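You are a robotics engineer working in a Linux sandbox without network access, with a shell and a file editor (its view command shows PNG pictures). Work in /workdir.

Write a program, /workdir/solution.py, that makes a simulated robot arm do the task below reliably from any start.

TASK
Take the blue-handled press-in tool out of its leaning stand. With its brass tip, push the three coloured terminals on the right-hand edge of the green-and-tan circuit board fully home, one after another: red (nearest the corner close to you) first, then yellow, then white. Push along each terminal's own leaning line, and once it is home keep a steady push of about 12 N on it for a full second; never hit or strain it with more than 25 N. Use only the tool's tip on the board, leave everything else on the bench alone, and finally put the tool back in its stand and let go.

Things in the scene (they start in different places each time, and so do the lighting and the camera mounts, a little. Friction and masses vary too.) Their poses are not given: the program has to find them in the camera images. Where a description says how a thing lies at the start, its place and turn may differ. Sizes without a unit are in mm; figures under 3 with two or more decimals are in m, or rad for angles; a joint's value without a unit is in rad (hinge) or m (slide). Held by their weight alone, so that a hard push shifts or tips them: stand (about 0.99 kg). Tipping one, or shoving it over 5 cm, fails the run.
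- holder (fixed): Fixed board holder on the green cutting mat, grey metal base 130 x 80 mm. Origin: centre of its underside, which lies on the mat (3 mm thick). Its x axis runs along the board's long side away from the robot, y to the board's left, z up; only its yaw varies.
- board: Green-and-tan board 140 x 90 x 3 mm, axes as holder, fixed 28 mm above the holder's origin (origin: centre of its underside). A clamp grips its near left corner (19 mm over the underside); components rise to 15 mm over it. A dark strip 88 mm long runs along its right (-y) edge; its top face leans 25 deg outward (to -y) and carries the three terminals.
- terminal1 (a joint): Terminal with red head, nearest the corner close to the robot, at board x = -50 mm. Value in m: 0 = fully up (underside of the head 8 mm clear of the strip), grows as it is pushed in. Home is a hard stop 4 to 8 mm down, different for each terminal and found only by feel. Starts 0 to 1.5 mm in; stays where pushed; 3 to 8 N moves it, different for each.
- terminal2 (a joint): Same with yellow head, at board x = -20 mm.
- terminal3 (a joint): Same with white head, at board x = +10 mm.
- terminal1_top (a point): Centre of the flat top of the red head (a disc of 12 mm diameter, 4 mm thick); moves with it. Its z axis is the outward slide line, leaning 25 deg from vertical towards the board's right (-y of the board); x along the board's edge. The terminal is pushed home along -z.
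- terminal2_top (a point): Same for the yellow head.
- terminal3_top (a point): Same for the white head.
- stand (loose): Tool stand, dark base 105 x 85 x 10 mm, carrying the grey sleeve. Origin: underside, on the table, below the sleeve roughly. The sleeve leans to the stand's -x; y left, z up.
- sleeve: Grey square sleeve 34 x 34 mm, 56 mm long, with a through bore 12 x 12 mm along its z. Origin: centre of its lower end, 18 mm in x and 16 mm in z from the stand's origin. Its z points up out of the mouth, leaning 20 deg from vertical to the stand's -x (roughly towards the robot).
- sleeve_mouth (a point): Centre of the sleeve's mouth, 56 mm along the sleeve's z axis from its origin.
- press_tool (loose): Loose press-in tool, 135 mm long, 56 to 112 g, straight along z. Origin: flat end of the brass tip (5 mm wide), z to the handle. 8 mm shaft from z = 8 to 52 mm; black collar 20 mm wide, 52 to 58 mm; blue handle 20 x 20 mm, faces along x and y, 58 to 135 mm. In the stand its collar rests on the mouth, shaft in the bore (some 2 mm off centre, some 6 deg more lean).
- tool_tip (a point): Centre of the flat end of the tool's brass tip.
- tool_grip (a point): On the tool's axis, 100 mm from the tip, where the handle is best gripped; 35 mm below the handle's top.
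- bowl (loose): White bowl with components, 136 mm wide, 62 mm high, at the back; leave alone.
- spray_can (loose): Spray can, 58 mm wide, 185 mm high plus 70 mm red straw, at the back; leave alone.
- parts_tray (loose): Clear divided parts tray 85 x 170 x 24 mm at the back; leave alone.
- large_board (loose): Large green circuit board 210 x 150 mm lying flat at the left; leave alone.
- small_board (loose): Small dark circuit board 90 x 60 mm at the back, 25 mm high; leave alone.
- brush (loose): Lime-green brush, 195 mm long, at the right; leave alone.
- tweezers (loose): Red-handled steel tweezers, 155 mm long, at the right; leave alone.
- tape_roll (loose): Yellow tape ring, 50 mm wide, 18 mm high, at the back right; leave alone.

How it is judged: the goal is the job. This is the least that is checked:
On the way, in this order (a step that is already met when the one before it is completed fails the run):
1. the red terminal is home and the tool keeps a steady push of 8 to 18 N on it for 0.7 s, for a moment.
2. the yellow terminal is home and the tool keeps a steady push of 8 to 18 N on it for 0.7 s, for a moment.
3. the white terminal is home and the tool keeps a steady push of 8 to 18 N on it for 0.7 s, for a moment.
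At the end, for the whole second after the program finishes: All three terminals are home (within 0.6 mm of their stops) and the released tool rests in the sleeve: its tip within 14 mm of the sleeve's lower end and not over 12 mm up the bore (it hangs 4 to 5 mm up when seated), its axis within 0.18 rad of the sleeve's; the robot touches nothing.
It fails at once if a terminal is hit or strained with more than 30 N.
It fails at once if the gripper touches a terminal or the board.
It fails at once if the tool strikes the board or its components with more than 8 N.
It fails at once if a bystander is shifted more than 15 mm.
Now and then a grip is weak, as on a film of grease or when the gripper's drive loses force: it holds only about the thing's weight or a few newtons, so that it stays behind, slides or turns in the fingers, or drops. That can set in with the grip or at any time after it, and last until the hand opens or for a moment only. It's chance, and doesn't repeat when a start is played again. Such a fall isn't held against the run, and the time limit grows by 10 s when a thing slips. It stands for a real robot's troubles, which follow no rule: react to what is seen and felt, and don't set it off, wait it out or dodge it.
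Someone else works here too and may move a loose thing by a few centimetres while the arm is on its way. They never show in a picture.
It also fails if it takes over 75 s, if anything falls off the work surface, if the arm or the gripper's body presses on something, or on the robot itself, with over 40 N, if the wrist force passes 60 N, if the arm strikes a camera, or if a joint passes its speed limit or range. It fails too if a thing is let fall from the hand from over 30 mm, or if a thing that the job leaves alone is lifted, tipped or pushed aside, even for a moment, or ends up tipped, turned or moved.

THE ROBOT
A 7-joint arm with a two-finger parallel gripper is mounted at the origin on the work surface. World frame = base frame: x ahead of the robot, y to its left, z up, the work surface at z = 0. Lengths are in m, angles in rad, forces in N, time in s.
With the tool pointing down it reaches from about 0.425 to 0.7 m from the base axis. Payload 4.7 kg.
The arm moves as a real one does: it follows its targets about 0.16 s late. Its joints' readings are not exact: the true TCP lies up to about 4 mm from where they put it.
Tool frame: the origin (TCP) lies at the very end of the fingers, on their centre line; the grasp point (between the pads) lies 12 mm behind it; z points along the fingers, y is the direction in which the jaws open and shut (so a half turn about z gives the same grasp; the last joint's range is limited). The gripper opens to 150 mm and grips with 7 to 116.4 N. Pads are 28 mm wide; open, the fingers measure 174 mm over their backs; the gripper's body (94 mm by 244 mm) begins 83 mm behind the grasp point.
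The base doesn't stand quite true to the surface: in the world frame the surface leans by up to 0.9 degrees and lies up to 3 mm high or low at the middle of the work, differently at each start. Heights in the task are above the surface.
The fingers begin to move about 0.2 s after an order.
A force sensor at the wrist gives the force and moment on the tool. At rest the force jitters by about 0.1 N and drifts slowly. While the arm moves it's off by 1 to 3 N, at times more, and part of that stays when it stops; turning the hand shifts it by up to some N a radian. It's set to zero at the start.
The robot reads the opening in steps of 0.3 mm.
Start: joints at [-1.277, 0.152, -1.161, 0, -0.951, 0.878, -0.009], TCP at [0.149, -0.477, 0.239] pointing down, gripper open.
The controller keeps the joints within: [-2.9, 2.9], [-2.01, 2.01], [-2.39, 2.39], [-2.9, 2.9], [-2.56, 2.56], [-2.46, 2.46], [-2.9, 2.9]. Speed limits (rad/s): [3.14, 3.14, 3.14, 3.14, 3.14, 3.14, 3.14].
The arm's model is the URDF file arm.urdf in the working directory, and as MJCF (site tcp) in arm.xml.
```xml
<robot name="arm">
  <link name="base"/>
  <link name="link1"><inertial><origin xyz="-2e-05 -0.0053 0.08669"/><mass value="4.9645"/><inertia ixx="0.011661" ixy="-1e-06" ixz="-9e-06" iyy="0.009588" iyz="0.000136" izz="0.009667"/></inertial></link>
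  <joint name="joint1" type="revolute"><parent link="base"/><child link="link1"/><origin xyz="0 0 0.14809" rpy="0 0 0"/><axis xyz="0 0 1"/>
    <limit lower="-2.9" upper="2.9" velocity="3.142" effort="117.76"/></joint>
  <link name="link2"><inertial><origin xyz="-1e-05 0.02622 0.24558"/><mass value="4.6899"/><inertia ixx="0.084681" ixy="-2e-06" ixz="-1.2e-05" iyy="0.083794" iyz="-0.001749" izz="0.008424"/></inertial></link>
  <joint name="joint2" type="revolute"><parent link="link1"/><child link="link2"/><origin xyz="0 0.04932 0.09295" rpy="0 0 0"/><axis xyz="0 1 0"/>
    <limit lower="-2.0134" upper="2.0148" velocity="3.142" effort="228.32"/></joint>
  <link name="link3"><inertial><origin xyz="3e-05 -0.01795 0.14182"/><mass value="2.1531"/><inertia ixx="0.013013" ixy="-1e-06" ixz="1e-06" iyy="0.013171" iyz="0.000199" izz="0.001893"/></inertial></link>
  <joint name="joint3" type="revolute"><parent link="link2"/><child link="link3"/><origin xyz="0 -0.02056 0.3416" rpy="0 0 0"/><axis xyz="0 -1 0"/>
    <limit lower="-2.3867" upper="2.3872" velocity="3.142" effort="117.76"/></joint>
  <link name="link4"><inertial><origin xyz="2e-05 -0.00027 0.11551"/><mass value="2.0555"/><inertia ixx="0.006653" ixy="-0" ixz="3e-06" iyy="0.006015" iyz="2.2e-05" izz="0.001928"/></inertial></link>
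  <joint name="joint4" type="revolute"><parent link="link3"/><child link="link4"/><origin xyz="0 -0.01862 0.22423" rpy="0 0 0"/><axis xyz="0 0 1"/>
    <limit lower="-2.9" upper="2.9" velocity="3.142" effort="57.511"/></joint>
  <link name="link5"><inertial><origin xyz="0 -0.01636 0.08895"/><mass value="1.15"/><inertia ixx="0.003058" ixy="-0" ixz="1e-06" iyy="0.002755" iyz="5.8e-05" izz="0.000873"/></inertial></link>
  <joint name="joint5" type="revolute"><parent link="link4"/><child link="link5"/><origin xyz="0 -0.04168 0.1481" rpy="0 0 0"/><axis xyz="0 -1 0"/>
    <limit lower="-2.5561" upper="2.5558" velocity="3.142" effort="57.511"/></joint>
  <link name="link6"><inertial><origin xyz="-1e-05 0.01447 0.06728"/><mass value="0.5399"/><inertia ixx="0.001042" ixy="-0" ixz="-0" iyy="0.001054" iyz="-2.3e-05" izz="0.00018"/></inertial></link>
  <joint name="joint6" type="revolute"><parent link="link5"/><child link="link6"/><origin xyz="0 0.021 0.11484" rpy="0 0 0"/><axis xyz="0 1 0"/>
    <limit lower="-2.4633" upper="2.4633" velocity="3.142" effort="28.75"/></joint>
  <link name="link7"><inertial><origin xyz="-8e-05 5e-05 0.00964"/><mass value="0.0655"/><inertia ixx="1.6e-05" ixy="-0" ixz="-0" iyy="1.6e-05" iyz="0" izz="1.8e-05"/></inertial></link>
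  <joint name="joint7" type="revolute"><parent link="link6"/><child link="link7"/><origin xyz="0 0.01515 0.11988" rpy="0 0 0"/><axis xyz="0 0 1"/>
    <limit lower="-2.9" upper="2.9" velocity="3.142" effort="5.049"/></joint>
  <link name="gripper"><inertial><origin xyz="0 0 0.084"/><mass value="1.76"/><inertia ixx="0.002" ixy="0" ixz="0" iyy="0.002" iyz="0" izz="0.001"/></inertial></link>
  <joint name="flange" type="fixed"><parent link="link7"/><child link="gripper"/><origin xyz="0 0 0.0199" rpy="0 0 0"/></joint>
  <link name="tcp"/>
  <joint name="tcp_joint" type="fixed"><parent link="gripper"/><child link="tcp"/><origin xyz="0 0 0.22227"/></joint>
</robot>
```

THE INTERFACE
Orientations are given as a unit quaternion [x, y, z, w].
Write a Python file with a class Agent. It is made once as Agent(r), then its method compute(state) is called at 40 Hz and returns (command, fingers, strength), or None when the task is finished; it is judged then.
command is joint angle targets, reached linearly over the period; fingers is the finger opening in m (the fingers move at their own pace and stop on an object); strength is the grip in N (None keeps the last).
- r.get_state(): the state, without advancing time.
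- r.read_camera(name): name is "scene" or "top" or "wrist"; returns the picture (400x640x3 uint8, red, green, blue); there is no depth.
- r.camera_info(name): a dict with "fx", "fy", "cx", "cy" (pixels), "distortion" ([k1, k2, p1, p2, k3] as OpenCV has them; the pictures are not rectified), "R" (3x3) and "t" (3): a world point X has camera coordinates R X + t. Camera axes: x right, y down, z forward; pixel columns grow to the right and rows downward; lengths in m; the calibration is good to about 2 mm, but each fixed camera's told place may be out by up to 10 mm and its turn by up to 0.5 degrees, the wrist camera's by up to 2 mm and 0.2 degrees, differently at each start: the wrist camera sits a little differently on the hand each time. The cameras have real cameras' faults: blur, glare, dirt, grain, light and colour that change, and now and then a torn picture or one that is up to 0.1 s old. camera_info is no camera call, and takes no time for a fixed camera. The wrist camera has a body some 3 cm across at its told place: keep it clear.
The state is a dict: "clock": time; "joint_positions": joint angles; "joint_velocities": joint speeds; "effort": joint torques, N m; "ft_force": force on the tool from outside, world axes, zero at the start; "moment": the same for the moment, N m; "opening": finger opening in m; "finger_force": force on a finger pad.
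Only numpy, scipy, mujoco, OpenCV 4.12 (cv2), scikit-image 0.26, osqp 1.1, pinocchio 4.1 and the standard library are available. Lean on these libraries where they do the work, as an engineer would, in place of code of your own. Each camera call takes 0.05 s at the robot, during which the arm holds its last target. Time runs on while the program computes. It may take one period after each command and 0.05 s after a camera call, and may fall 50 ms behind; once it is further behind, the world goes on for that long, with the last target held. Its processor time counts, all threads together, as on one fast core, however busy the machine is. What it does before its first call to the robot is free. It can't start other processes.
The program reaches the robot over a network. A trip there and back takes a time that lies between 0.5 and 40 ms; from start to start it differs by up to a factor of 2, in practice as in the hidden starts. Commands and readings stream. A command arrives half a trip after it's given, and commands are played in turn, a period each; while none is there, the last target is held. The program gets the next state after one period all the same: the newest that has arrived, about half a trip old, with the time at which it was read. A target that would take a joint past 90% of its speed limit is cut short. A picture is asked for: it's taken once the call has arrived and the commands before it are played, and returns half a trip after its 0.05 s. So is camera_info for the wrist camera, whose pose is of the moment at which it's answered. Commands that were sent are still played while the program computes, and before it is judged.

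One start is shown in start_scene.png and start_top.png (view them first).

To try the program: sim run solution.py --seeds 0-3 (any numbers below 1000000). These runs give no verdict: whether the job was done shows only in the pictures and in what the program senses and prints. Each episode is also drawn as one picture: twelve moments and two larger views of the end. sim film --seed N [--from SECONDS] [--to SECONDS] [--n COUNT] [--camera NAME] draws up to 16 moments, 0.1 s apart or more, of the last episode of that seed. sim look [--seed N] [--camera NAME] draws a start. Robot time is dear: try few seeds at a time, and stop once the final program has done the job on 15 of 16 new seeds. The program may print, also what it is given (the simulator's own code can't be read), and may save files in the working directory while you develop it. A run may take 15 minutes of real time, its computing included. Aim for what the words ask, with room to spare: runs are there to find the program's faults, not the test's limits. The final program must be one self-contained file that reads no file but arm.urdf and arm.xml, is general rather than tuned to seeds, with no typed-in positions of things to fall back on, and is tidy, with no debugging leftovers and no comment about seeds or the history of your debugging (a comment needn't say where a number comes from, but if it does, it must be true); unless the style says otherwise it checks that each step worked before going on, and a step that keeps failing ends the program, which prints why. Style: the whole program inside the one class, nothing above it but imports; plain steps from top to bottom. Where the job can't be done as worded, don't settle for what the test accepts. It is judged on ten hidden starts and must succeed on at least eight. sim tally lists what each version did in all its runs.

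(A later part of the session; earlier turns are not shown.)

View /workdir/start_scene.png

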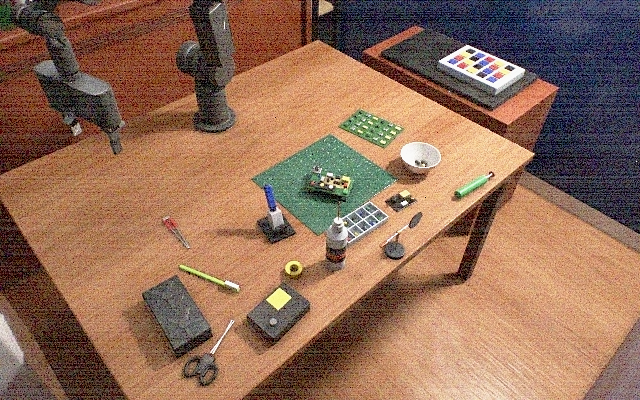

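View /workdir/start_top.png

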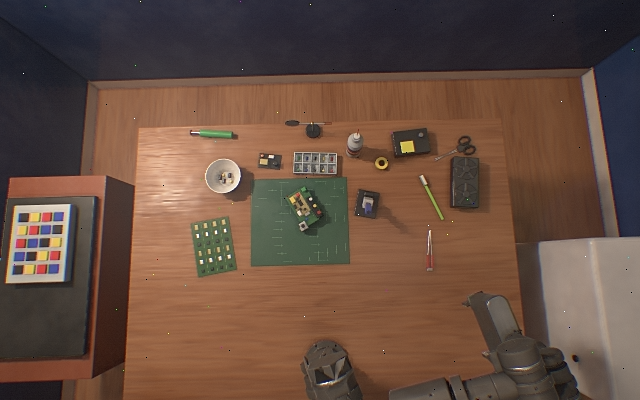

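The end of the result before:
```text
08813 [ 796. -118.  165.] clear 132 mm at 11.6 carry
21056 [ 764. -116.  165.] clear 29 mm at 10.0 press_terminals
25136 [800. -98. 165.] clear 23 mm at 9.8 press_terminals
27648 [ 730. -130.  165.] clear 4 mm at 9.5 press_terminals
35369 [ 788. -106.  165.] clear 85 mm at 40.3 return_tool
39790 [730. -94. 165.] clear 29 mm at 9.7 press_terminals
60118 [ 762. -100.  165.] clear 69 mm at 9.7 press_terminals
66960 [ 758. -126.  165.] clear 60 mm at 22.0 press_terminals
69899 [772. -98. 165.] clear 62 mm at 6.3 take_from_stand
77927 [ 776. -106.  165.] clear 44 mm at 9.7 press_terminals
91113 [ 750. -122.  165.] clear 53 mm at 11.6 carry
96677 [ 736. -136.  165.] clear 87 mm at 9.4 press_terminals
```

```bash
cd /workdir; PYTHONPATH=dev python - <<'E'
from ed import *
between("            yield from self.swing(self.up(0.07) @ row","            row, quality =","""            yield from self.swing(self.up(0.085) @ row @ self.pose((0, 0.07, 0)) @ inv(self.held))
            near = yield from self.steady_look()
            self.check_grip(near)
            if not self.grip_is_sound():
                return
            row, _ = self.fit([near], row_parts, self.spot_row(near), spread)
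            yield from self.carry(self.up(0.07) @ row @ self.pose((-0.02, -0.06, 0)))
            far = yield from self.steady_look()
            self.check_grip(far)
""")
rep("self.pose((0.002, 0, 0.005), (0, -0.09, 0))","self.pose((0.003, 0, 0.0048), (0, -0.105, 0))")
s_=None
import ed; ed.s=ed.s.replace("tolerance=7","tolerance=8")
rep("self.terminals[self.pressed].top @ self.up(0.075) @ inv(self.held)","self.up(0.07) @ self.terminals[0].top @ self.up(0.02) @ inv(self.held)")
save()
E
cat > dev/f_turn.py <<'E'
_B=Agent
class Agent(_B):
    first=True
    def take_from_stand(self):
        if not self.first:
            yield from super().take_from_stand(); return
        self.first=False
        a,h=VAR; true=_A.grasp(self,np.radians(a),h); print('really',VAR)
        self.grasp=lambda *a,**k:true; self.check_grip=lambda *a,**k:0
        yield from super().take_from_stand()
        del self.grasp, self.check_grip
        self.held=self.trusted=self.grasp(self.slant)
        self.check_grip((yield from self.steady_look()))
    def press_terminals(self): raise RuntimeError('test over, regrip sound'); yield
E
i=0; for v in "21,.115" "33,.108" "42,.118"; do i=$((i+1)); (cat solution.py dev/hook.py dev/f_turn.py; echo "VAR=($v)") > dev/p5.py; sim run dev/p5.py --seeds $((13+i)); done
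```

```text
seed 14: ran (27.86 s, 0.61 s of it while the program computed)
  peaks (forces smoothed over 0.04 s; joint_speed as a share of its limit): {'wrist_N': 6.9, 'joint_speed': 0.37}
  printed:
    really (21, 0.115)
      9.2 s  the tool has slipped in the fingers
       insert 0.07719271563373378 side max 0.9 axial in top 25mm 0.6 end [  0.    0.  -21.2   0.   -0.5   1.5]
     26.5 s  giving up: test over, regrip sound
    saved 70937
seed 14 drawn, picture: /workdir/pics/film_22_14.png
1 run
seed 15: ran (27.2 s, 0.68 s of it while the program computed)
  peaks (forces smoothed over 0.04 s; joint_speed as a share of its limit): {'wrist_N': 9.48, 'joint_speed': 0.3}
  printed:
    really (33, 0.108)
      9.0 s  the tool has slipped in the fingers
       insert -0.010950537878810805 side max 0.8 axial in top 25mm 2.9 end [-0.1  0.2 67.   0.8 -0.1  2.9]
     13.3 s  the tip missed the bore
       insert 0.05177269838364496 side max 1.0 axial in top 25mm 0.8 end [-0.1  0.2  4.2  0.9  0.1  6.8]
     25.8 s  giving up: test over, regrip sound
    saved 64817
seed 15 drawn, picture: /workdir/pics/film_23_15.png
1 run
seed 16: ran (28.87 s, 0.64 s of it while the program computed)
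  peaks (forces smoothed over 0.04 s; joint_speed as a share of its limit): {'wrist_N': 10.33, 'joint_speed': 0.35}
  printed:
    really (42, 0.118)
     10.2 s  the tool has slipped in the fingers
       insert -0.007412164681331525 side max 1.6 axial in top 25mm 2.6 end [-0.4 -0.3 63.4  0.6 -0.7  2.6]
     14.8 s  the tip missed the bore
       insert 0.05196612762364563 side max 1.9 axial in top 25mm 0.6 end [-0.3  0.1  4.   0.8  0.1  6.4]
     27.5 s  giving up: test over, regrip sound
    saved 70607
seed 16 drawn, picture: /workdir/pics/film_24_16.png
1 run
```

```bash
cd /workdir; python dev/tr.py 70937 8 12-20; grep -E "tip|inspect" dev/run_70937.txt; python dev/tr.py 64817 8 16-19
```

```text
12-20
12.00 cmd [0. 0. 0.] at [-2.97 -1.6   5.07] F [ 0.47 -0.37  0.12] 20.1 19.4 return_tool
12.20 cmd [ 0.37  0.02 -0.54] at [-3.86 -7.17  5.12] F [-1.58 -2.24  0.36] 20.1 19.4 return_tool
12.40 cmd [ 0.37  0.02 -0.54] at [-1.3  -3.65  1.59] F [-0.29  0.02 -0.69] 20.1 19.4 return_tool
12.85 cmd [ 0.37  0.02 -0.54] at [-0.07 -0.87 -0.14] F [ 0.3  -0.02 -0.49] 20.1 19.4 in
13.05 cmd [-0.37  0.11 -1.97] at [ 0.29 -0.1  -0.49] F [-0.03 -0.12 -0.38] 20.1 19.4 in
13.25 cmd [-1.42  0.11 -4.57] at [ 0.16  0.14 -1.84] F [ 0.11  0.17 -0.74] 20.1 19.4 in
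13.45 cmd [-2.47  0.1  -7.17] at [ 0.39 -0.06 -3.41] F [-0.03 -0.48 -0.33] 20.1 19.4 in
13.65 cmd [-3.52  0.1  -9.76] at [-1.4   0.01 -6.5 ] F [ 0.15  0.06 -0.27] 20.1 19.4 in
13.85 cmd [ -4.57   0.1  -12.36] at [-3.31  0.05 -9.78] F [-0.12 -0.6  -0.56] 20.1 19.4 in
14.05 cmd [ -5.62   0.1  -14.95] at [ -4.64   0.05 -12.62] F [ 0.18 -0.12 -0.93] 20.1 19.4 in
14.25 cmd [ -6.67   0.09 -17.55] at [ -5.75   0.   -15.26] F [ 0.19 -0.11 -0.91] 20.1 19.4 in
14.45 cmd [ -7.72   0.09 -20.14] at [ -6.82   0.02 -17.85] F [ 0.02 -0.13 -0.61] 20.1 19.4 in
14.65 cmd [ -8.77   0.09 -22.74] at [ -7.85   0.02 -20.43] F [ 0.08 -0.59 -0.45] 20.1 19.4 in
14.85 cmd [ -9.82   0.09 -25.33] at [ -8.92  -0.01 -23.02] F [ 0.22 -0.34 -0.72] 20.1 19.4 in
15.05 cmd [-10.87   0.08 -27.93] at [-10.01  -0.01 -25.62] F [ 0.12 -0.7  -0.21] 20.1 19.4 in
15.25 cmd [-11.92   0.08 -30.52] at [-10.91   0.32 -28.34] F [ 0.09 -0.34 -0.57] 20.1 19.4 in
15.45 cmd [-12.98   0.08 -33.12] at [-11.93   0.32 -30.93] F [ 0.05 -0.24 -0.46] 20.1 19.4 in
15.65 cmd [-14.03   0.08 -35.71] at [-13.     0.3  -33.53] F [ 0.01 -0.18 -0.66] 20.1 19.4 in
15.85 cmd [-15.08   0.07 -38.31] at [-14.04   0.31 -36.13] F [-0.1  -0.01 -0.58] 20.1 19.4 in
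16.05 cmd [-16.13   0.07 -40.91] at [-15.14   0.3  -38.71] F [-0.09 -0.21 -0.27] 20.1 19.4 in
16.25 cmd [-17.18   0.07 -43.5 ] at [-16.17   0.26 -41.31] F [ 0.   -0.4  -0.33] 20.1 19.4 in
16.45 cmd [-18.23   0.07 -46.1 ] at [-17.22   0.28 -43.89] F [ 0.12 -0.69 -0.77] 20.1 19.4 in
16.65 cmd [-19.28   0.06 -48.69] at [-18.31   0.25 -46.5 ] F [ 0.16  0.   -0.88] 20.1 19.4 in
16.85 cmd [-20.33   0.06 -51.29] at [-19.32   0.25 -49.07] F [ 0.14 -0.5  -0.26] 20.1 7.0 in
17.05 cmd [-22.17   0.06 -55.83] at [-20.35   0.21 -51.71] F [ 0.12 -0.13 -0.26] 20.1 7.0 in
17.25 cmd [-24.2    0.05 -60.86] at [-22.33   0.17 -56.7 ] F [ 0.6  -0.03  0.85] 20.1 7.0 in
17.45 cmd [-25.25   0.05 -63.45] at [-24.1    0.13 -60.98] F [ 1.14 -0.34  0.69] 20.1 7.0 in
17.65 cmd [-26.3    0.05 -66.05] at [-25.23   0.14 -63.77] F [ 0.7  -0.38  0.35] 20.1 7.0 in
17.85 cmd [-27.36   0.05 -68.64] at [-26.36   0.14 -66.39] F [ 0.67 -0.28  0.79] 20.1 7.0 in
18.05 cmd [-28.41   0.04 -71.24] at [-27.43   0.13 -69.01] F [ 1.03 -0.63  0.51] 20.1 7.0 in
18.25 cmd [-29.46   0.04 -73.84] at [-28.5    0.1  -71.58] F [ 0.72 -0.17  0.45] 20.1 7.0 in
18.45 cmd [-30.51   0.04 -76.43] at [-29.59   0.11 -74.18] F [ 0.93 -0.59  0.29] 20.1 7.0 in
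18.65 cmd [-31.56   0.04 -79.03] at [-30.57   0.11 -76.79] F [ 0.84 -0.38  0.49] 20.1 7.0 in
18.85 cmd [-32.61   0.03 -81.62] at [-31.64   0.11 -79.39] F [ 0.81 -0.26  0.58] 20.1 7.0 in
19.05 cmd [-33.66   0.03 -84.22] at [-32.69   0.1  -81.98] F [ 0.83 -0.54  0.3 ] 20.1 7.0 in
19.25 cmd [-34.71   0.03 -86.81] at [-33.73   0.06 -84.56] F [ 0.95 -0.5   0.41] 20.1 7.0 in
19.45 cmd [-35.76   0.03 -89.41] at [-34.8    0.07 -87.16] F [ 1.14 -0.45  0.69] 20.1 7.0 in
19.65 cmd [-36.81   0.02 -92.  ] at [-35.86   0.07 -89.76] F [ 0.71 -0.54  0.68] 20.1 7.0 in
19.85 cmd [-37.86   0.02 -94.6 ] at [-36.93   0.05 -92.34] F [ 0.82 -0.56  0.49] 20.1 7.0 in
9.2 tip 0.12 None exp [316.5 112.2]
11.3 tip 0.12 None exp [317.2 153.2]
12.6 tip 0.15 None exp [317.2 153.2]
22.2 inspect_stand q1.00 d[-0.   0.2 -4.1] at [ 553.  -173.3   15.1]
22.2 inspect_stand q1.00 d[-0.   0.1 -8.9] at [ 549.  -174.1   23.4]
22.2 inspect_stand q0.00 d[0. 0. 0.] at [ 539.  -175.8   43.9]
26.5 tip 0.62 [316. 112.] exp [316.5 112.5]
16-19
16.02 cmd [0. 0. 0.] at [ 0.37 -0.28  2.69] F [-0.03 -0.38  0.11] 19.5 100.0 in
16.22 cmd [-0.69 -0.   -2.71] at [-0.19 -0.08 -0.27] F [ 0.    0.39 -0.4 ] 19.5 100.0 in
16.42 cmd [-1.38 -0.   -5.43] at [-0.86 -0.11 -3.  ] F [-0.17  0.35 -0.17] 19.5 100.0 in
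16.62 cmd [-2.07 -0.   -8.14] at [-1.58 -0.21 -5.7 ] F [-0.19 -0.01 -0.28] 19.5 100.0 in
16.82 cmd [ -2.76  -0.   -10.86] at [-2.26 -0.32 -8.39] F [ 0.39 -0.16  0.02] 19.5 100.0 in
17.02 cmd [ -3.45  -0.   -13.57] at [ -2.83   0.09 -11.23] F [0.34 0.18 0.07] 19.5 100.0 in
17.22 cmd [ -4.14  -0.   -16.28] at [ -3.54   0.04 -13.91] F [-0.09  0.14 -0.22] 19.5 100.0 in
17.42 cmd [ -4.83  -0.   -19.  ] at [ -4.23  -0.01 -16.64] F [-0.27 -0.39 -0.06] 19.5 100.0 in
17.62 cmd [ -5.52  -0.   -21.71] at [ -4.91   0.02 -19.34] F [-0.02  0.13  0.04] 19.5 100.0 in
17.82 cmd [ -6.21  -0.   -24.42] at [ -5.62   0.01 -22.07] F [ 0.08  0.18 -0.11] 19.5 100.0 in
18.02 cmd [ -7.02  -0.   -27.65] at [ -6.3   -0.05 -24.75] F [0.11 0.03 0.14] 20.1 7.0 in
18.22 cmd [ -8.75  -0.   -34.43] at [ -7.2   -0.22 -28.74] F [ 0.37 -0.17 -0.14] 20.1 7.0 in
18.42 cmd [ -9.57  -0.   -37.65] at [ -9.     0.3  -34.85] F [-0.19 -0.06 -0.93] 20.1 7.0 in
18.62 cmd [-10.26  -0.   -40.37] at [ -9.59   0.07 -37.96] F [-0.23  0.26 -0.07] 20.1 7.0 in
18.82 cmd [-10.95  -0.   -43.08] at [-10.3   0.  -40.7] F [ 0.08  0.32 -0.21] 20.1 7.0 in
```

```bash
cd /workdir; PYTHONPATH=dev python - <<'E'
from ed import *
rep("if inside and self.slipped:","if inside and self.slipped and norm(force) > 1.5:")
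save()
E
cat > dev/f_drop.py <<'E'
_B=Agent
class Agent(_B):
    t0=None
    def meddle(self,out):
        if self.t0 is None and self.tag==WHEN: self.t0=self.state['clock']
        if self.t0 and self.state['clock']<self.t0+.5: return out[0],.0225,out[2]
        return out
E
cat > dev/f_weak.py <<'E'
_B=Agent
class Agent(_B):
    weak=None; n=0
    def compute(self,st):
        if self.weak: st=dict(st,finger_force=100.)
        return super().compute(st)
    def meddle(self,out):
        if self.weak is None and self.tag=='press1': self.weak=True
        if self.weak and out[1]>0: self.weak=False
        return (out[0],out[1],7.) if self.weak else out
    def find_stand(self,n):
        yield from super().find_stand(n); self.stand=self.stand@self.pose((-.03,.025,0),(0,0,.15))
    def return_tool(self):
        self.n+=1; self.stand=self.stand@(self.pose((.035,-.02,0),(0,0,-.15)) if self.n==1 else self.pose((-.03,.03,0),(0,0,.1)))
        yield from super().return_tool()
E
(cat solution.py dev/hook.py dev/f_drop.py; echo "WHEN='press1'") > dev/p5.py; sim run dev/p5.py --seeds 17-19;  cat solution.py dev/hook.py dev/f_weak.py > dev/p6.py; sim run dev/p6.py --seeds 20
```

```text
seed 17: ran (32.15 s, 0.81 s of it while the program computed)
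  peaks (forces smoothed over 0.04 s; joint_speed as a share of its limit): {'wrist_N': 14.4, 'joint_speed': 0.56}
  printed:
     19.8 s  red terminal home after 6.2 mm, held at 11.7 N
       press 5.3s touch -1.6 x -0.2..1.4 y -1.3..1.3 Fmax 12.1 end [ 0.2 -1.3 -7.8  2.4  2.1 11.9]
     23.6 s  the tip did not meet the head where it was seen
     24.9 s  the tool has fallen
     30.6 s  giving up: [ 0.6 -0.2  0.1] is out of reach
    saved 18805
seed 18: ran (69.98 s, 1.11 s of it while the program computed)
  peaks (forces smoothed over 0.04 s; joint_speed as a share of its limit): {'wrist_N': 14.73, 'joint_speed': 0.71}
  printed:
     18.5 s  red terminal home after 5.0 mm, held at 11.8 N
       press 4.5s touch -0.4 x -0.1..1.3 y -0.7..-0.4 Fmax 12.2 end [ 0.8 -0.6 -5.4  2.3 -0.4 12. ]
     22.4 s  the tip did not meet the head where it was seen
     23.6 s  the tool has fallen
     43.1 s  yellow terminal home after 3.8 mm, held at 11.5 N
       press 4.6s touch -1.3 x -0.8..0.3 y -0.5..-0.3 Fmax 12.0 end [-0.8 -0.3 -5.1  2.9 -0.2 11.9]
     49.2 s  white terminal home after 6.1 mm, held at 11.5 N
       press 4.7s touch -0.0 x -0.7..0.4 y -0.5..-0.3 Fmax 12.1 end [-0.6 -0.3 -6.2  2.7 -0.2 11.9]
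       insert -0.008632142108346195 side max 10.5 axial in top 25mm 4.6 end [-3.1 -0.2 64.6  1.7  2.8  2.9]
     54.6 s  the tip missed the bore
       insert 0.05434236535301163 side max 9.6 axial in top 25mm 2.2 end [-0.7 -0.4  1.7  0.6  0.2  4.6]
     62.8 s  the tool has fallen
     68.4 s  giving up: the fallen tool lies where the hand cannot take it safely
    saved 40357
seed 19: ran (69.06 s, 1.65 s of it while the program computed)
  peaks (forces smoothed over 0.04 s; joint_speed as a share of its limit): {'wrist_N': 14.29, 'joint_speed': 0.58}
  printed:
     18.3 s  red terminal home after 5.7 mm, held at 11.9 N
       press 4.6s touch -1.4 x 0.0..0.5 y -0.0..0.5 Fmax 12.2 end [ 0.1 -0.  -7.2  2.5  1.8 12.2]
     22.0 s  the tip did not meet the head where it was seen
     23.3 s  the tool has fallen
     43.3 s  yellow terminal home after 4.7 mm, held at 11.7 N
       press 5.1s touch -1.3 x -0.2..0.9 y 0.4..0.5 Fmax 12.1 end [ 0.   0.5 -6.   1.2 -0.1 12.1]
     48.2 s  the push on the white terminal did not end at a stop
       press 3.5s touch -0.4 x -0.1..0.8 y 0.4..0.5 Fmax 7.2 end [ -0.2   1.9 -10.9  -1.8   0.4   0.7]
     53.6 s  white terminal home after 5.0 mm, held at 11.8 N
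       press 4.3s touch -0.0 x -1.3..0.6 y 0.3..0.7 Fmax 12.3 end [-1.1  0.6 -5.1  1.4  0.4 12.1]
     57.8 s  the tool has slipped in the fingers
     58.9 s  the tool has slipped in the fingers
     60.5 s  the tool has slipped in the fingers
     62.1 s  the tool has slipped in the fingers
     63.6 s  the tool has slipped in the fingers
     65.1 s  the tool has slipped in the fingers
     66.6 s  the tool has slipped in the fingers
     67.8 s  giving up: cannot get the tool into the sleeve
    saved 20450
seed 17 drawn, picture: /workdir/pics/film_27_17.png
seed 18 drawn, picture: /workdir/pics/film_27_18.png
seed 19 drawn, picture: /workdir/pics/film_27_19.png
3 run
seed 20: ran (9.17 s, 0.51 s of it while the program computed)
  peaks (forces smoothed over 0.04 s; joint_speed as a share of its limit): {'wrist_N': 8.17, 'joint_speed': 0.41}
  printed:
      7.7 s  giving up: cannot line the fingers up with the handle
    saved 86741
seed 20 drawn, picture: /workdir/pics/film_28_20.png
1 run
```

```bash
cd /workdir; cat dev/run_86741.txt; echo; tail -n +22 dev/run_40357.txt; echo; tail -n +22 dev/run_20450.txt | grep -v track; tail -2 dev/run_18805.txt; cat > dev/pick.py <<'E'
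import pickle,sys,cv2,numpy as np
ims=[]
for a in sys.argv[1:]:
    i,ks=a.split(':'); log,pics=pickle.load(open(f'dev/run_{i}.pkl','rb'))
    for k in ks.split(','):
        p=pics[int(k)]; im=p['im'][:300].copy(); cv2.putText(im,'%s %s %.1f %s'%(i,k,p['st']['clock'],p['tag']),(5,292),0,.6,(255,255,0),2); ims.append(im)
while len(ims)%3: ims.append(0*ims[0])
cv2.imwrite('z.png',np.vstack([np.hstack(ims[i:i+3]) for i in range(0,len(ims),3)])[...,::-1])
E
python dev/pick.py 86741:3,4 18805:-1 40357:-7,-6,-5,-4,-3,-1 20450:13,14,-11,-10,-8,-7,-6,-5,-1
```

View /workdir/z.png

```text
3.1 find_stand q0.92 d[ 1.3 -0.3 -0.3] at [ 453.9 -319.1   -0.3]
4.8 track_stand q0.29 d[-1.4 -0.5 -0. ] at [ 416.3 -306.6   -0.3]
4.8 track_stand q0.48 d[3. 1. 0.] at [ 434.4 -325.1   -0.3]
6.2 track_stand q0.50 d[4.9 0.6 0. ] at [ 436.3 -324.8   -0.3]
6.2 track_stand q0.56 d[4.6 0.4 0. ] at [ 436.8 -324.6   -0.3]
7.0 track_stand q0.47 d[0.1 0.1 0. ] at [ 436.8 -324.5   -0.3]
7.0 track_stand q0.52 d[0.8 0.5 0. ] at [ 440.  -323.3   -0.3]
7.7 track_stand q0.51 d[0.9 0.5 0. ] at [ 440.1 -323.4   -0.3]
7.7 track_stand q0.75 d[2.5 0.  0. ] at [ 448.3 -320.4   -0.3]

38.5 press_terminals q1.00 d[-0.3  0.1  0. ] at [550.4 125.   51.3]
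44.5 tip 0.52 [316.1 120.5] exp [316.1 120.7]
44.5 press_terminals q1.00 d[-0.4  0.2  0. ] at [580.3 126.8  49.6]
52.3 tip 0.70 [316.1 120.4] exp [316.1 120.5]
52.3 track_stand q0.76 d[-1.8  0.2 -0. ] at [ 643.8 -152.8   -0.1]
52.3 track_stand q0.74 d[-1.9  0.7  0. ] at [ 643.7 -153.    -0.1]
53.9 tip 0.62 [316.1 117. ] exp [316.1 120.4]
53.9 track_stand q0.90 d[0.3 0.4 0. ] at [ 644.1 -152.4   -0.1]
53.9 track_stand q0.27 d[0.4 2.4 0. ] at [ 627.9 -154.1   -0.1]
56.3 tip 0.66 [316.1 120.2] exp [316.1 117.1]
56.3 track_stand q0.96 d[-0.6  0.9  0. ] at [ 643.5 -151.5   -0.1]
56.3 track_stand q0.95 d[-0.8 -1.2  0. ] at [ 643.3 -151.8   -0.1]
62.8 track_stand q0.81 d[ 0.6 -0.8  0. ] at [ 644.1 -152.3   -0.1]
62.8 track_stand q0.81 d[ 0.5 -0.3  0. ] at [ 644.  -152.5   -0.1]
62.8 inspect_stand q0.38 d[0.  0.2 4.8] at [ 661.1 -151.4   25.8]
62.8 inspect_stand q0.42 d[ 0.   0.2 -2.7] at [ 658.2 -151.5   31.7]
62.8 inspect_stand q0.00 d[ 0.  0. -0.] at [ 650.9 -152.2   46.7]
68.4 fit_fallen_tool q0.49 d[-3.4  3.  -1.6] at [ 655.9 -146.8   22.9]
68.4 fit_fallen_tool q0.65 d[-1.4  0.4  2.8] at [ 574.7 -153.9  200. ]

38.2 press_terminals q0.92 d[-0.5  0.2  0. ] at [507.8 103.   48.7]
44.8 tip 0.20 None exp [316.4 134.3]
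44.8 press_terminals q0.92 d[-0.8  0.3  0. ] at [535.8 113.8  47.4]
49.2 tip 0.19 None exp [316.4 134.3]
49.2 press_terminals q0.95 d[ 0.  -0.2 -6.3] at [535.1 116.1  41.1]
56.6 tip 0.21 [314.4 134.5] exp [316.4 134.3]
57.8 tip 0.23 [314.9 111.7] exp [314.4 134.5]
58.9 tip 0.13 None exp [314.9 111.7]
60.5 tip 0.25 [315.2 116.5] exp [315.7 153.2]
62.1 tip 0.11 None exp [315.2 116.5]
63.6 tip 0.24 [315.5 116.4] exp [316.  153.2]
65.1 tip 0.14 None exp [315.5 116.4]
66.6 tip 0.23 [315.8 116.3] exp [316.3 153.2]
30.6 fit_fallen_tool q0.53 d[-6.6 -0.1  0.7] at [ 677.2 -237.7    6.7]
30.6 fit_fallen_tool q0.90 d[24.2 -2.1  2.9] at [564.1 -79.2  13.6]
```

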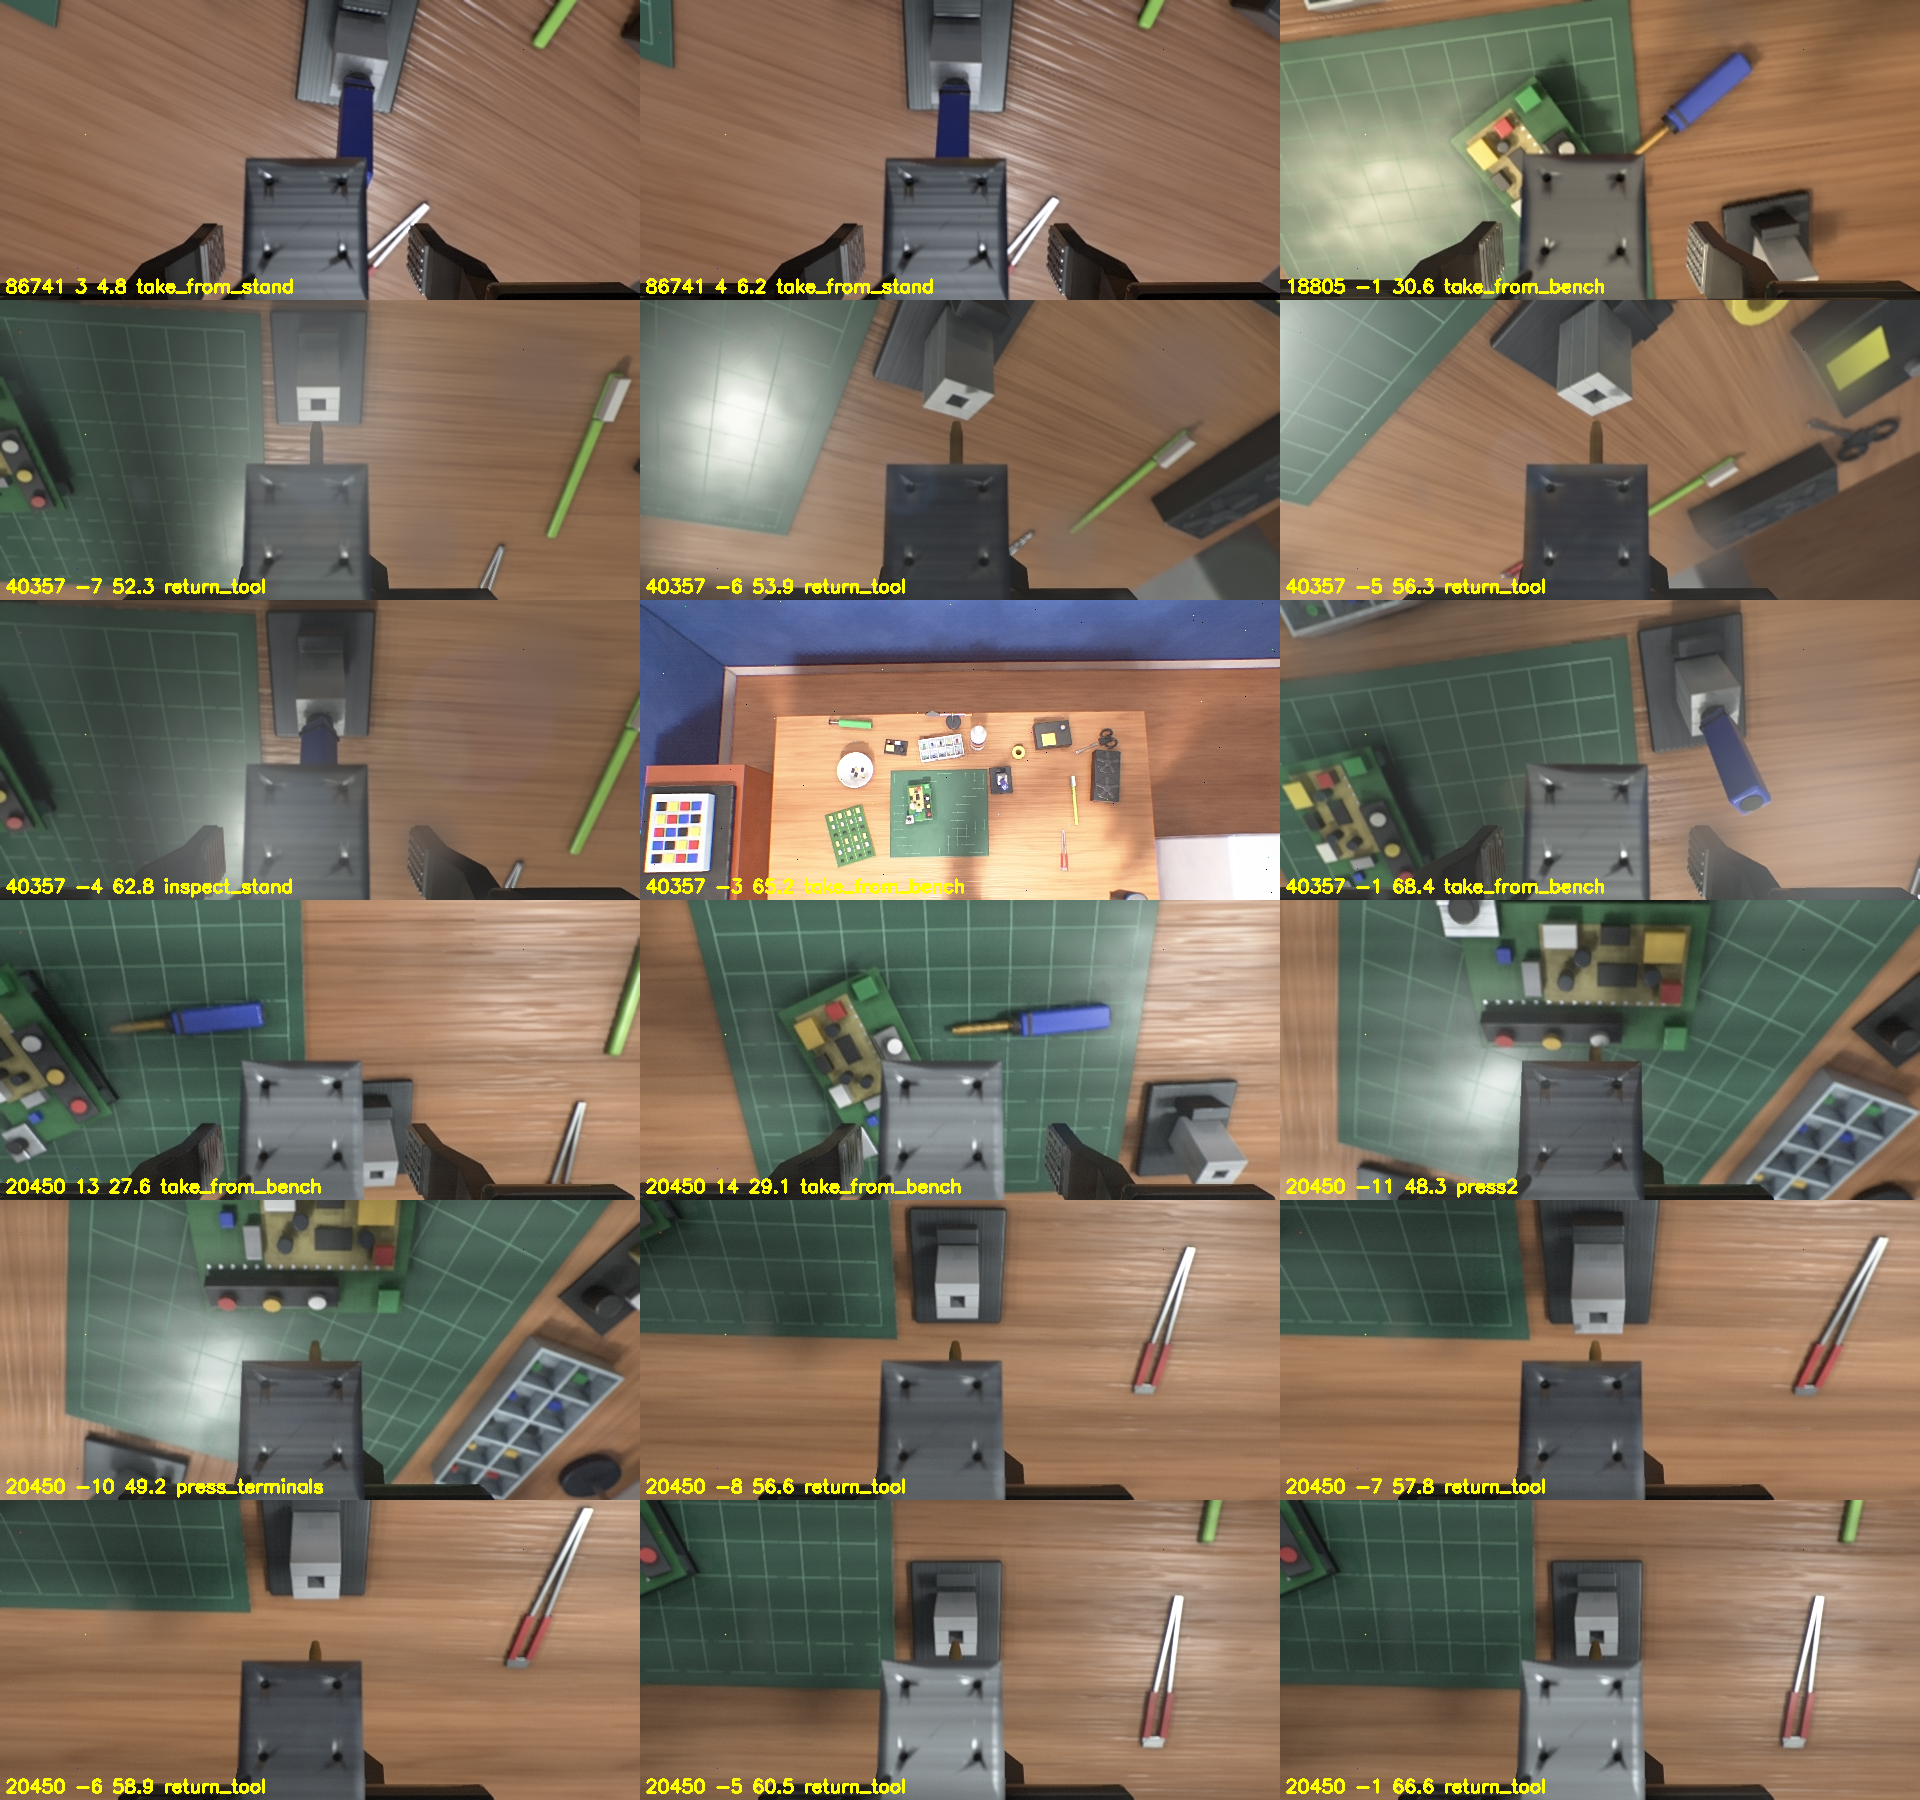

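```bash
cd /workdir; PYTHONPATH=dev python - <<'E'
from ed import *
between('    def spot_stand','    def spot_row','''    def spot_stand(self, view, near):
        """The colourless rectangle of the base's size, which may be partly out of view."""
        rgb, clear, points = self.plan_view(view, (*near[:2], 0.008), (0.16, 0.16), 0.002)
        neutral = np.clip(1 + 5 * self.shade(rgb, "neutral") / (rgb.mean(2) + 20), -1, 1) * clear
        x, y = np.meshgrid(*[np.arange(-45, 46) * 0.002] * 2)
        found = []
        for yaw in np.arctan2(near[1], near[0]) + np.arange(-0.8, 1.3, 0.06):
            along, across = x * np.cos(yaw) + y * np.sin(yaw), y * np.cos(yaw) - x * np.sin(yaw)
            outside = np.maximum(abs(along) - 0.0525, abs(across) - 0.0425)
            behind_sleeve = (along < 0) & (abs(across) < 0.022)
            kernel = -np.sign(outside) * (abs(outside) < 0.012) * ~behind_sleeve
            score = cv2.filter2D(neutral, -1, kernel) - 0.3 * cv2.filter2D(np.float32(clear), -1, abs(kernel))
            found.append((score.max(), score.argmax(), yaw))
        _, index, yaw = max(found)
        return self.pose(points[index], (0, 0, yaw)) @ self.pose((-0.01, 0, -0.008))

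''')
rep("        if quality < 0.55:\n            self.stand = afresh","        if quality < 0.62:\n            self.stand = afresh")
rep("""        for _ in range(self.TRIES):
            for self.slant in""","""        for _ in range(self.TRIES + 2):
            for self.slant in""")
rep("""            if self.track_stand((yield from self.steady_look())) > 0.005:
                continue
""","""            shift = self.track_stand((yield from self.steady_look()))
            if np.isinf(shift):
                yield from self.move(self.up(0.04) @ self.hand())
                yield from self.find_stand(self.place(self.stand @ self.seated, (0, 0, 0.1)))
            if shift > 0.005:
                continue
""")
rep("""            gap = 0.03 if self.slipped or np.isinf(shift) else 0.016
""","""            if np.isinf(shift):
                yield from self.move(self.pose((0.01, 0, 0.02)) @ self.above_sleeve())
                spin = None
                continue
            gap = 0.03 if self.slipped else 0.016
""")
rep("        bore = None\n","        spin = None\n")
rep("bore is not None and shift < 0.004:\n                bore = self.bore(self.held)","spin is not None and shift < 0.004:\n                bore = self.stand @ self.sleeve @ spin")
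between("            bore = self.bore(self.held)\n            yield","    def insert",'''            spin = self.spin_in_reach()
            yield from self.carry(self.stand @ self.sleeve @ spin @ self.up(self.MOUTH + gap))
        raise RuntimeError("cannot get the tool into the sleeve")

    def spin_in_reach(self):
        """A turn of the tool about the sleeve's axis that keeps the hand within reach all the way in."""
        for angle in (0, 0.5, 0.9, -0.9, -1.4):
            spin = self.pose(turn=(0, 0, angle))
            ends = [self.stand @ self.sleeve @ self.pose((0.003, 0, z)) @ spin for z in (-0.01, 0.09)]
            if all(self.reach(tool @ inv(self.held)) is not None for tool in ends):
                return spin
        raise RuntimeError("the sleeve is out of reach with this grip")

''')
between("        fits = [self.fit([view], [self.handle_part]","    # ------------------------------------------------------------------ the grip",'''        rises = np.arange(-0.01, 0.04, 0.001)
        face = self.place(self.stand @ self.seated, [(0.01, 0, 0.059 + rise) for rise in rises])
        pixels = self.project(view, face)[None]
        blue = (self.shade(self.sample(view.rgb, pixels), "blue") * self.sample(view.clear, pixels))[0]
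        in_stand, rise = blue.max() > 14, rises[np.argmax(blue > blue.max() / 2)]
        self.dbg = blue.max(), rise
        return in_stand, in_stand and rise < 0.007

''')
# bench pick
rep("""        for twist, slant, height in itertools.product((0, 0.3, -0.3), (48, 56, 65, 75), (0.1, 0.115, 0.085)):""",
"""        grasps = ((50, 0.11), (57, 0.105), (65, 0.1), (65, 0.115), (75, 0.1), (75, 0.085))
        for twist, (slant, height) in itertools.product((0, 0.3, -0.3), grasps):""")
rep("if not hits and self.reach(hand) is not None:","if not hits and all(self.reach(self.up(z) @ hand) is not None for z in (0, 0.13)):")
rep("self.up(0.12) @ hand","self.up(0.13) @ hand"); rep("self.up(0.15) @ hand","self.up(0.13) @ hand")
# tip
rep("rows = np.arange(10, 85, 0.5) if handle_shows else np.arange(65, self.BRACKET_ROW - 12, 0.5)","rows = np.arange(10, 85, 0.5) if handle_shows else np.arange(65, self.BRACKET_ROW - 6, 0.5)")
rep("= upright[self.BRACKET_ROW - 8:self.BRACKET_ROW].min(0)\n","= 0.25       # what is hidden counts neither for nor against\n")
rep("""        score = score ** (1 / 7) * np.where(abs(ends[..., 1] - row) < 4, 1.15, 1)
""","""        score = score ** (1 / 7) + 0.07 * (abs(ends[..., 1] - row) < 3)
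""")
rep("if score.max() < 0.2:","if score.max() < 0.3:")
rep("row < self.BRACKET_ROW - 18","row < self.BRACKET_ROW - 10")
rep("def check_grip(self, view, tolerance=4, pushed=False):","def check_grip(self, view, fresh=False, pushed=False):")
rep("More than `tolerance` pixels is a slip","More than a few pixels is a slip")
rep("abs(pixel[1] - row) > tolerance","abs(pixel[1] - row) > (8 if fresh else 3)")
between("            start, spread = before, np.array","            def moved",'''            start = self.trusted if slip else before
            swung = slip and pixel[1] > trusted_row and not pushed
            slid = not swung and (slip or not fresh)
            spread = np.array([0.001, 0.002, 0.02 if slid else 0.001, 0.2 if swung else 0.015])

''')
import ed; ed.s=ed.s.replace("tolerance=8","fresh=True")
rep("and tip[2] > -0.005 and height > -0.012:","and tip[2] > -0.005 and height > -0.012 and self.holding():")
save()
E
sed -i "s/'press2'):/'press2') and 0.012<p['st']['opening']<.03:/; s/o.append('%d:%s %.2f\/%.2f'%(k,t,m.max(),m\[abs(np.arange(len(m))-b)>8\].max()))/o.append('%s(%.2f)'%(None if t is None else round(t[1],1),m.max()))/" dev/t5.py; python dev/t5.py; python dev/t9.py | cut -c1-700
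cat > dev/t10.py <<'E'
from off import *
rng=np.random.default_rng(0); Q=[]
f=A.fit
def fit(*a):
    T,q=f(*a); Q.append(q); return T,q
A.fit=fit
for i in IDS:
    log,pics=load(i)
    if 'stand' not in pics[0]: continue
    A.held=None; V=[view(p) for p in pics[1:3]]; A.stand=A.spot_stand(V[1],A.spot_handle(view(pics[0]),.11)); S0=A.stand; S,q=A.fit_stand(V,(0.01, 0.01, 0.01, 0.003, 0.003, 0.1)); o=[]
    for k,p in enumerate(pics):
        if k<3 or p['tag'] not in('take_from_stand','return_tool','inspect_stand') or (p['tag']=='take_from_stand' and p['held'] is not None): continue
        for cut in (0,35):
            v=view(p); v.clear[:cut]=0; a=rng.uniform(0,6.3); A.stand=S@A.pose((.04*np.cos(a),.04*np.sin(a),0),(0,0,rng.uniform(-.2,.2)))
            d=A.track_stand(v); o.append('%.0f%s'%(norm(A.stand[:3,3]-S[:3,3])*1e3,'!' if np.isinf(d) else ''))
        if p['tag']=='inspect_stand':
            A.stand=S; A.move=lambda *a:iter(()); v=view(p)
            def sl(): return v; yield
            A.steady_look=sl; list(A.inspect_stand()); o.append('[blue %.0f rise %.0f]'%(A.dbg[0],A.dbg[1]*1e3))
    print(i,'%.0f q%.2f'%(norm(S0[:2,3]-S[:2,3])*1e3,q),*o)
E
python dev/t10.py; sed -i 's/(.79,-.14,.165),(.06,.08)/(.795,-.12,.165),(.045,.045)/' dev/can.py; python dev/can.py 40357 18805 20450 69899
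```

```text
08813 [ 372. -216.  110.] [566. 118.  35.] 110.9(0.62) 110.8(0.51) 111.1(0.53) 108.8(0.42) 108.2(0.46) 109.5(0.42) 110.9(0.63) 110.9(0.63)
18805 [ 412. -214.  110.] [574.  16.  35.] 113.6(0.64) 113.9(0.42) 113.8(0.39) 113.4(0.39) 113.2(0.37)
20450 [ 408. -152.  110.] [538. 172.  35.] 112.9(0.63) 112.8(0.59) 112.7(0.57) 112.8(0.55) 112.8(0.53) 131.1(0.33) 140.0(0.32) 140.1(0.33) 140.1(0.34) 140.2(0.36) 134.0(0.36) 140.0(0.35) 140.2(0.33) 140.0(0.35) 140.2(0.34) 140.0(0.35) 140.4(0.33)
21056 [ 530. -358.  110.] [514. 112.  35.] 111.8(0.71) 111.9(0.56) 111.9(0.54) 111.7(0.52) 111.9(0.54) 111.9(0.54) 111.6(0.66) 112.0(0.66)
25136 [ 488. -286.  110.] [634. 156.  35.] 112.6(0.69) 112.4(0.43) 112.7(0.49) 112.6(0.45) 112.7(0.46) 112.4(0.49) 111.8(0.64) 112.9(0.61)
27648 [ 458. -242.  110.] [602.  72.  35.] 112.0(0.74) 111.7(0.53) 112.2(0.60) 112.0(0.58) 111.9(0.54) 112.0(0.53) 112.2(0.69) 112.2(0.70)
35369 [ 534. -176.  110.] [500. 198.  35.] 112.6(0.65) 112.7(0.42) 112.6(0.46) 112.9(0.40) 112.4(0.40) 112.5(0.38) 112.6(0.62) 112.8(0.59)
39790 [ 466. -368.  110.] [524.  38.  35.] 112.9(0.52) 112.7(0.52) 112.7(0.48) 112.6(0.44) 112.5(0.43) 112.6(0.45) 112.9(0.52) 112.8(0.48)
40357 [ 618. -152.  110.] [590. 174.  35.] 112.5(0.64) 112.2(0.44) 112.4(0.46) 112.0(0.40) 112.2(0.44) 120.9(0.34) 120.4(0.43) 120.4(0.45) 120.4(0.56) 117.3(0.51) 119.9(0.52)
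60118 [ 482. -286.  110.] [502. 144.  35.] 110.5(0.45) 110.7(0.59) 110.6(0.57) 110.4(0.50) 110.6(0.53) 110.5(0.55) 110.8(0.43) 110.2(0.43)
64817 [ 508. -328.  110.] [532. 208.  35.] 126.9(0.44) 126.8(0.37) 130.8(0.40) 130.9(0.40) 131.4(0.41) 131.2(0.44) 111.4(0.65)
66960 [ 376. -214.  110.] [602. 230.  35.] 109.0(0.62) 108.8(0.66) 108.2(0.63) 112.0(0.66) 111.7(0.45) 112.2(0.46) 112.1(0.43) 111.9(0.43) 112.1(0.43) 112.2(0.63) 112.0(0.62)
69899 [ 580. -220.  110.] [488. 174.  35.] 111.4(0.67) 111.5(0.62) 111.9(0.64) 107.5(0.51) 106.8(0.56) 106.9(0.53) 106.8(0.49) 106.8(0.52) 106.7(0.51) 106.7(0.70)
70607 [ 590. -270.  110.] [578. 114.  35.] 101.5(0.66) 101.6(0.60) 98.3(0.46) 101.4(0.56) 102.2(0.48) 101.6(0.59) 113.8(0.63)
70937 [ 512. -172.  110.] [494.  28.  35.] None(0.29) None(0.29) None(0.21) None(0.25) 112.0(0.57)
77927 [ 470. -244.  110.] [582.  36.  35.] 111.6(0.74) 111.5(0.56) 111.5(0.59) 111.8(0.58) 111.5(0.54) 111.8(0.57) 112.1(0.67) 112.1(0.68)
86741 [ 430. -336.  110.] [546. 154.  35.]
91113 [ 520. -206.  110.] [530. 108.  35.] 112.0(0.56) 112.1(0.39) 112.1(0.44) 111.5(0.39) 109.4(0.40) 111.3(0.42) 112.2(0.64) 112.2(0.56)
96677 [ 446. -212.  110.] [492. 146.  35.] 105.6(0.61) 105.8(0.67) 105.7(0.64) 105.8(0.61) 105.4(0.59) 105.4(0.58) 105.8(0.66) 105.7(0.63)
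517 8 [(0.34, '70607', 10, 30, array([316. ,  64.1])), (0.33, '20450', 27, 30, array([320. , 115.6])), (0.33, '70607', 7, 30, array([320. ,  80.7])), (0.33, '70937', 5, 30, array([321.5, 110.6])), (0.33, '70937', 8, 30, array([317.5, 113.2])), (0.31, '21056', 14, 30, array([321. ,  75.4])), (0.3, '20450', 25, 30, array([319. , 110.8])), (0.3, '70937', 6, 30, array([321.5, 110.7])), (0.29, '25136', 6, -44, None), (0.29, '64817', 1, 0, None), (0.28, '20450', 15, 30, None), (0.28, '20450', 29, 30, None), (0.28, '70937', 6, -44, None), (0.28, '77927', 7, 30, None), (0.28, '96677', 7, -44, None)]
18805 0 q0.88 1 1 1 1
20450 2 q0.87 1 1 2 2 1 1 1 2 1 1 1 1 1 1 1 1 1 1 1 1
40357 [788. -77. 165.] clear 0 mm at 59.3 in
18805 [750. -77. 165.] clear 50 mm at 13.7 press_terminals
20450 [ 806. -121.  165.] clear 95 mm at 32.0 take_from_bench
69899 [764. -93. 165.] clear 55 mm at 6.3 take_from_stand
Traceback (most recent call last):
  File "/workdir/dev/t10.py", line 19, in <module>
    A.steady_look=sl; list(A.inspect_stand()); o.append('[blue %.0f rise %.0f]'%(A.dbg[0],A.dbg[1]*1e3))
                      ~~~~^^^^^^^^^^^^^^^^^^^
  File "/workdir/solution.py", line 371, in inspect_stand
    yield from self.move(self.above_handle())
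                         ~~~~~~~~~~~~~~~~~^^
  File "/workdir/solution.py", line 389, in above_handle
    return self.stand @ self.seated @ self.pose((0.02, 0, 0.065)) @ inv(self.grasp(self.slant))
                                                                        ~~~~~~~~~~^^^^^^^^^^^^
  File "/workdir/solution.py", line 386, in grasp
    return self.pose((0, 0, -0.012), (0, np.pi - slant, 0)) @ self.up(-height)
                                         ~~~~~~^~~~~~~
TypeError: unsupported operand type(s) for -: 'float' and 'NoneType'
```

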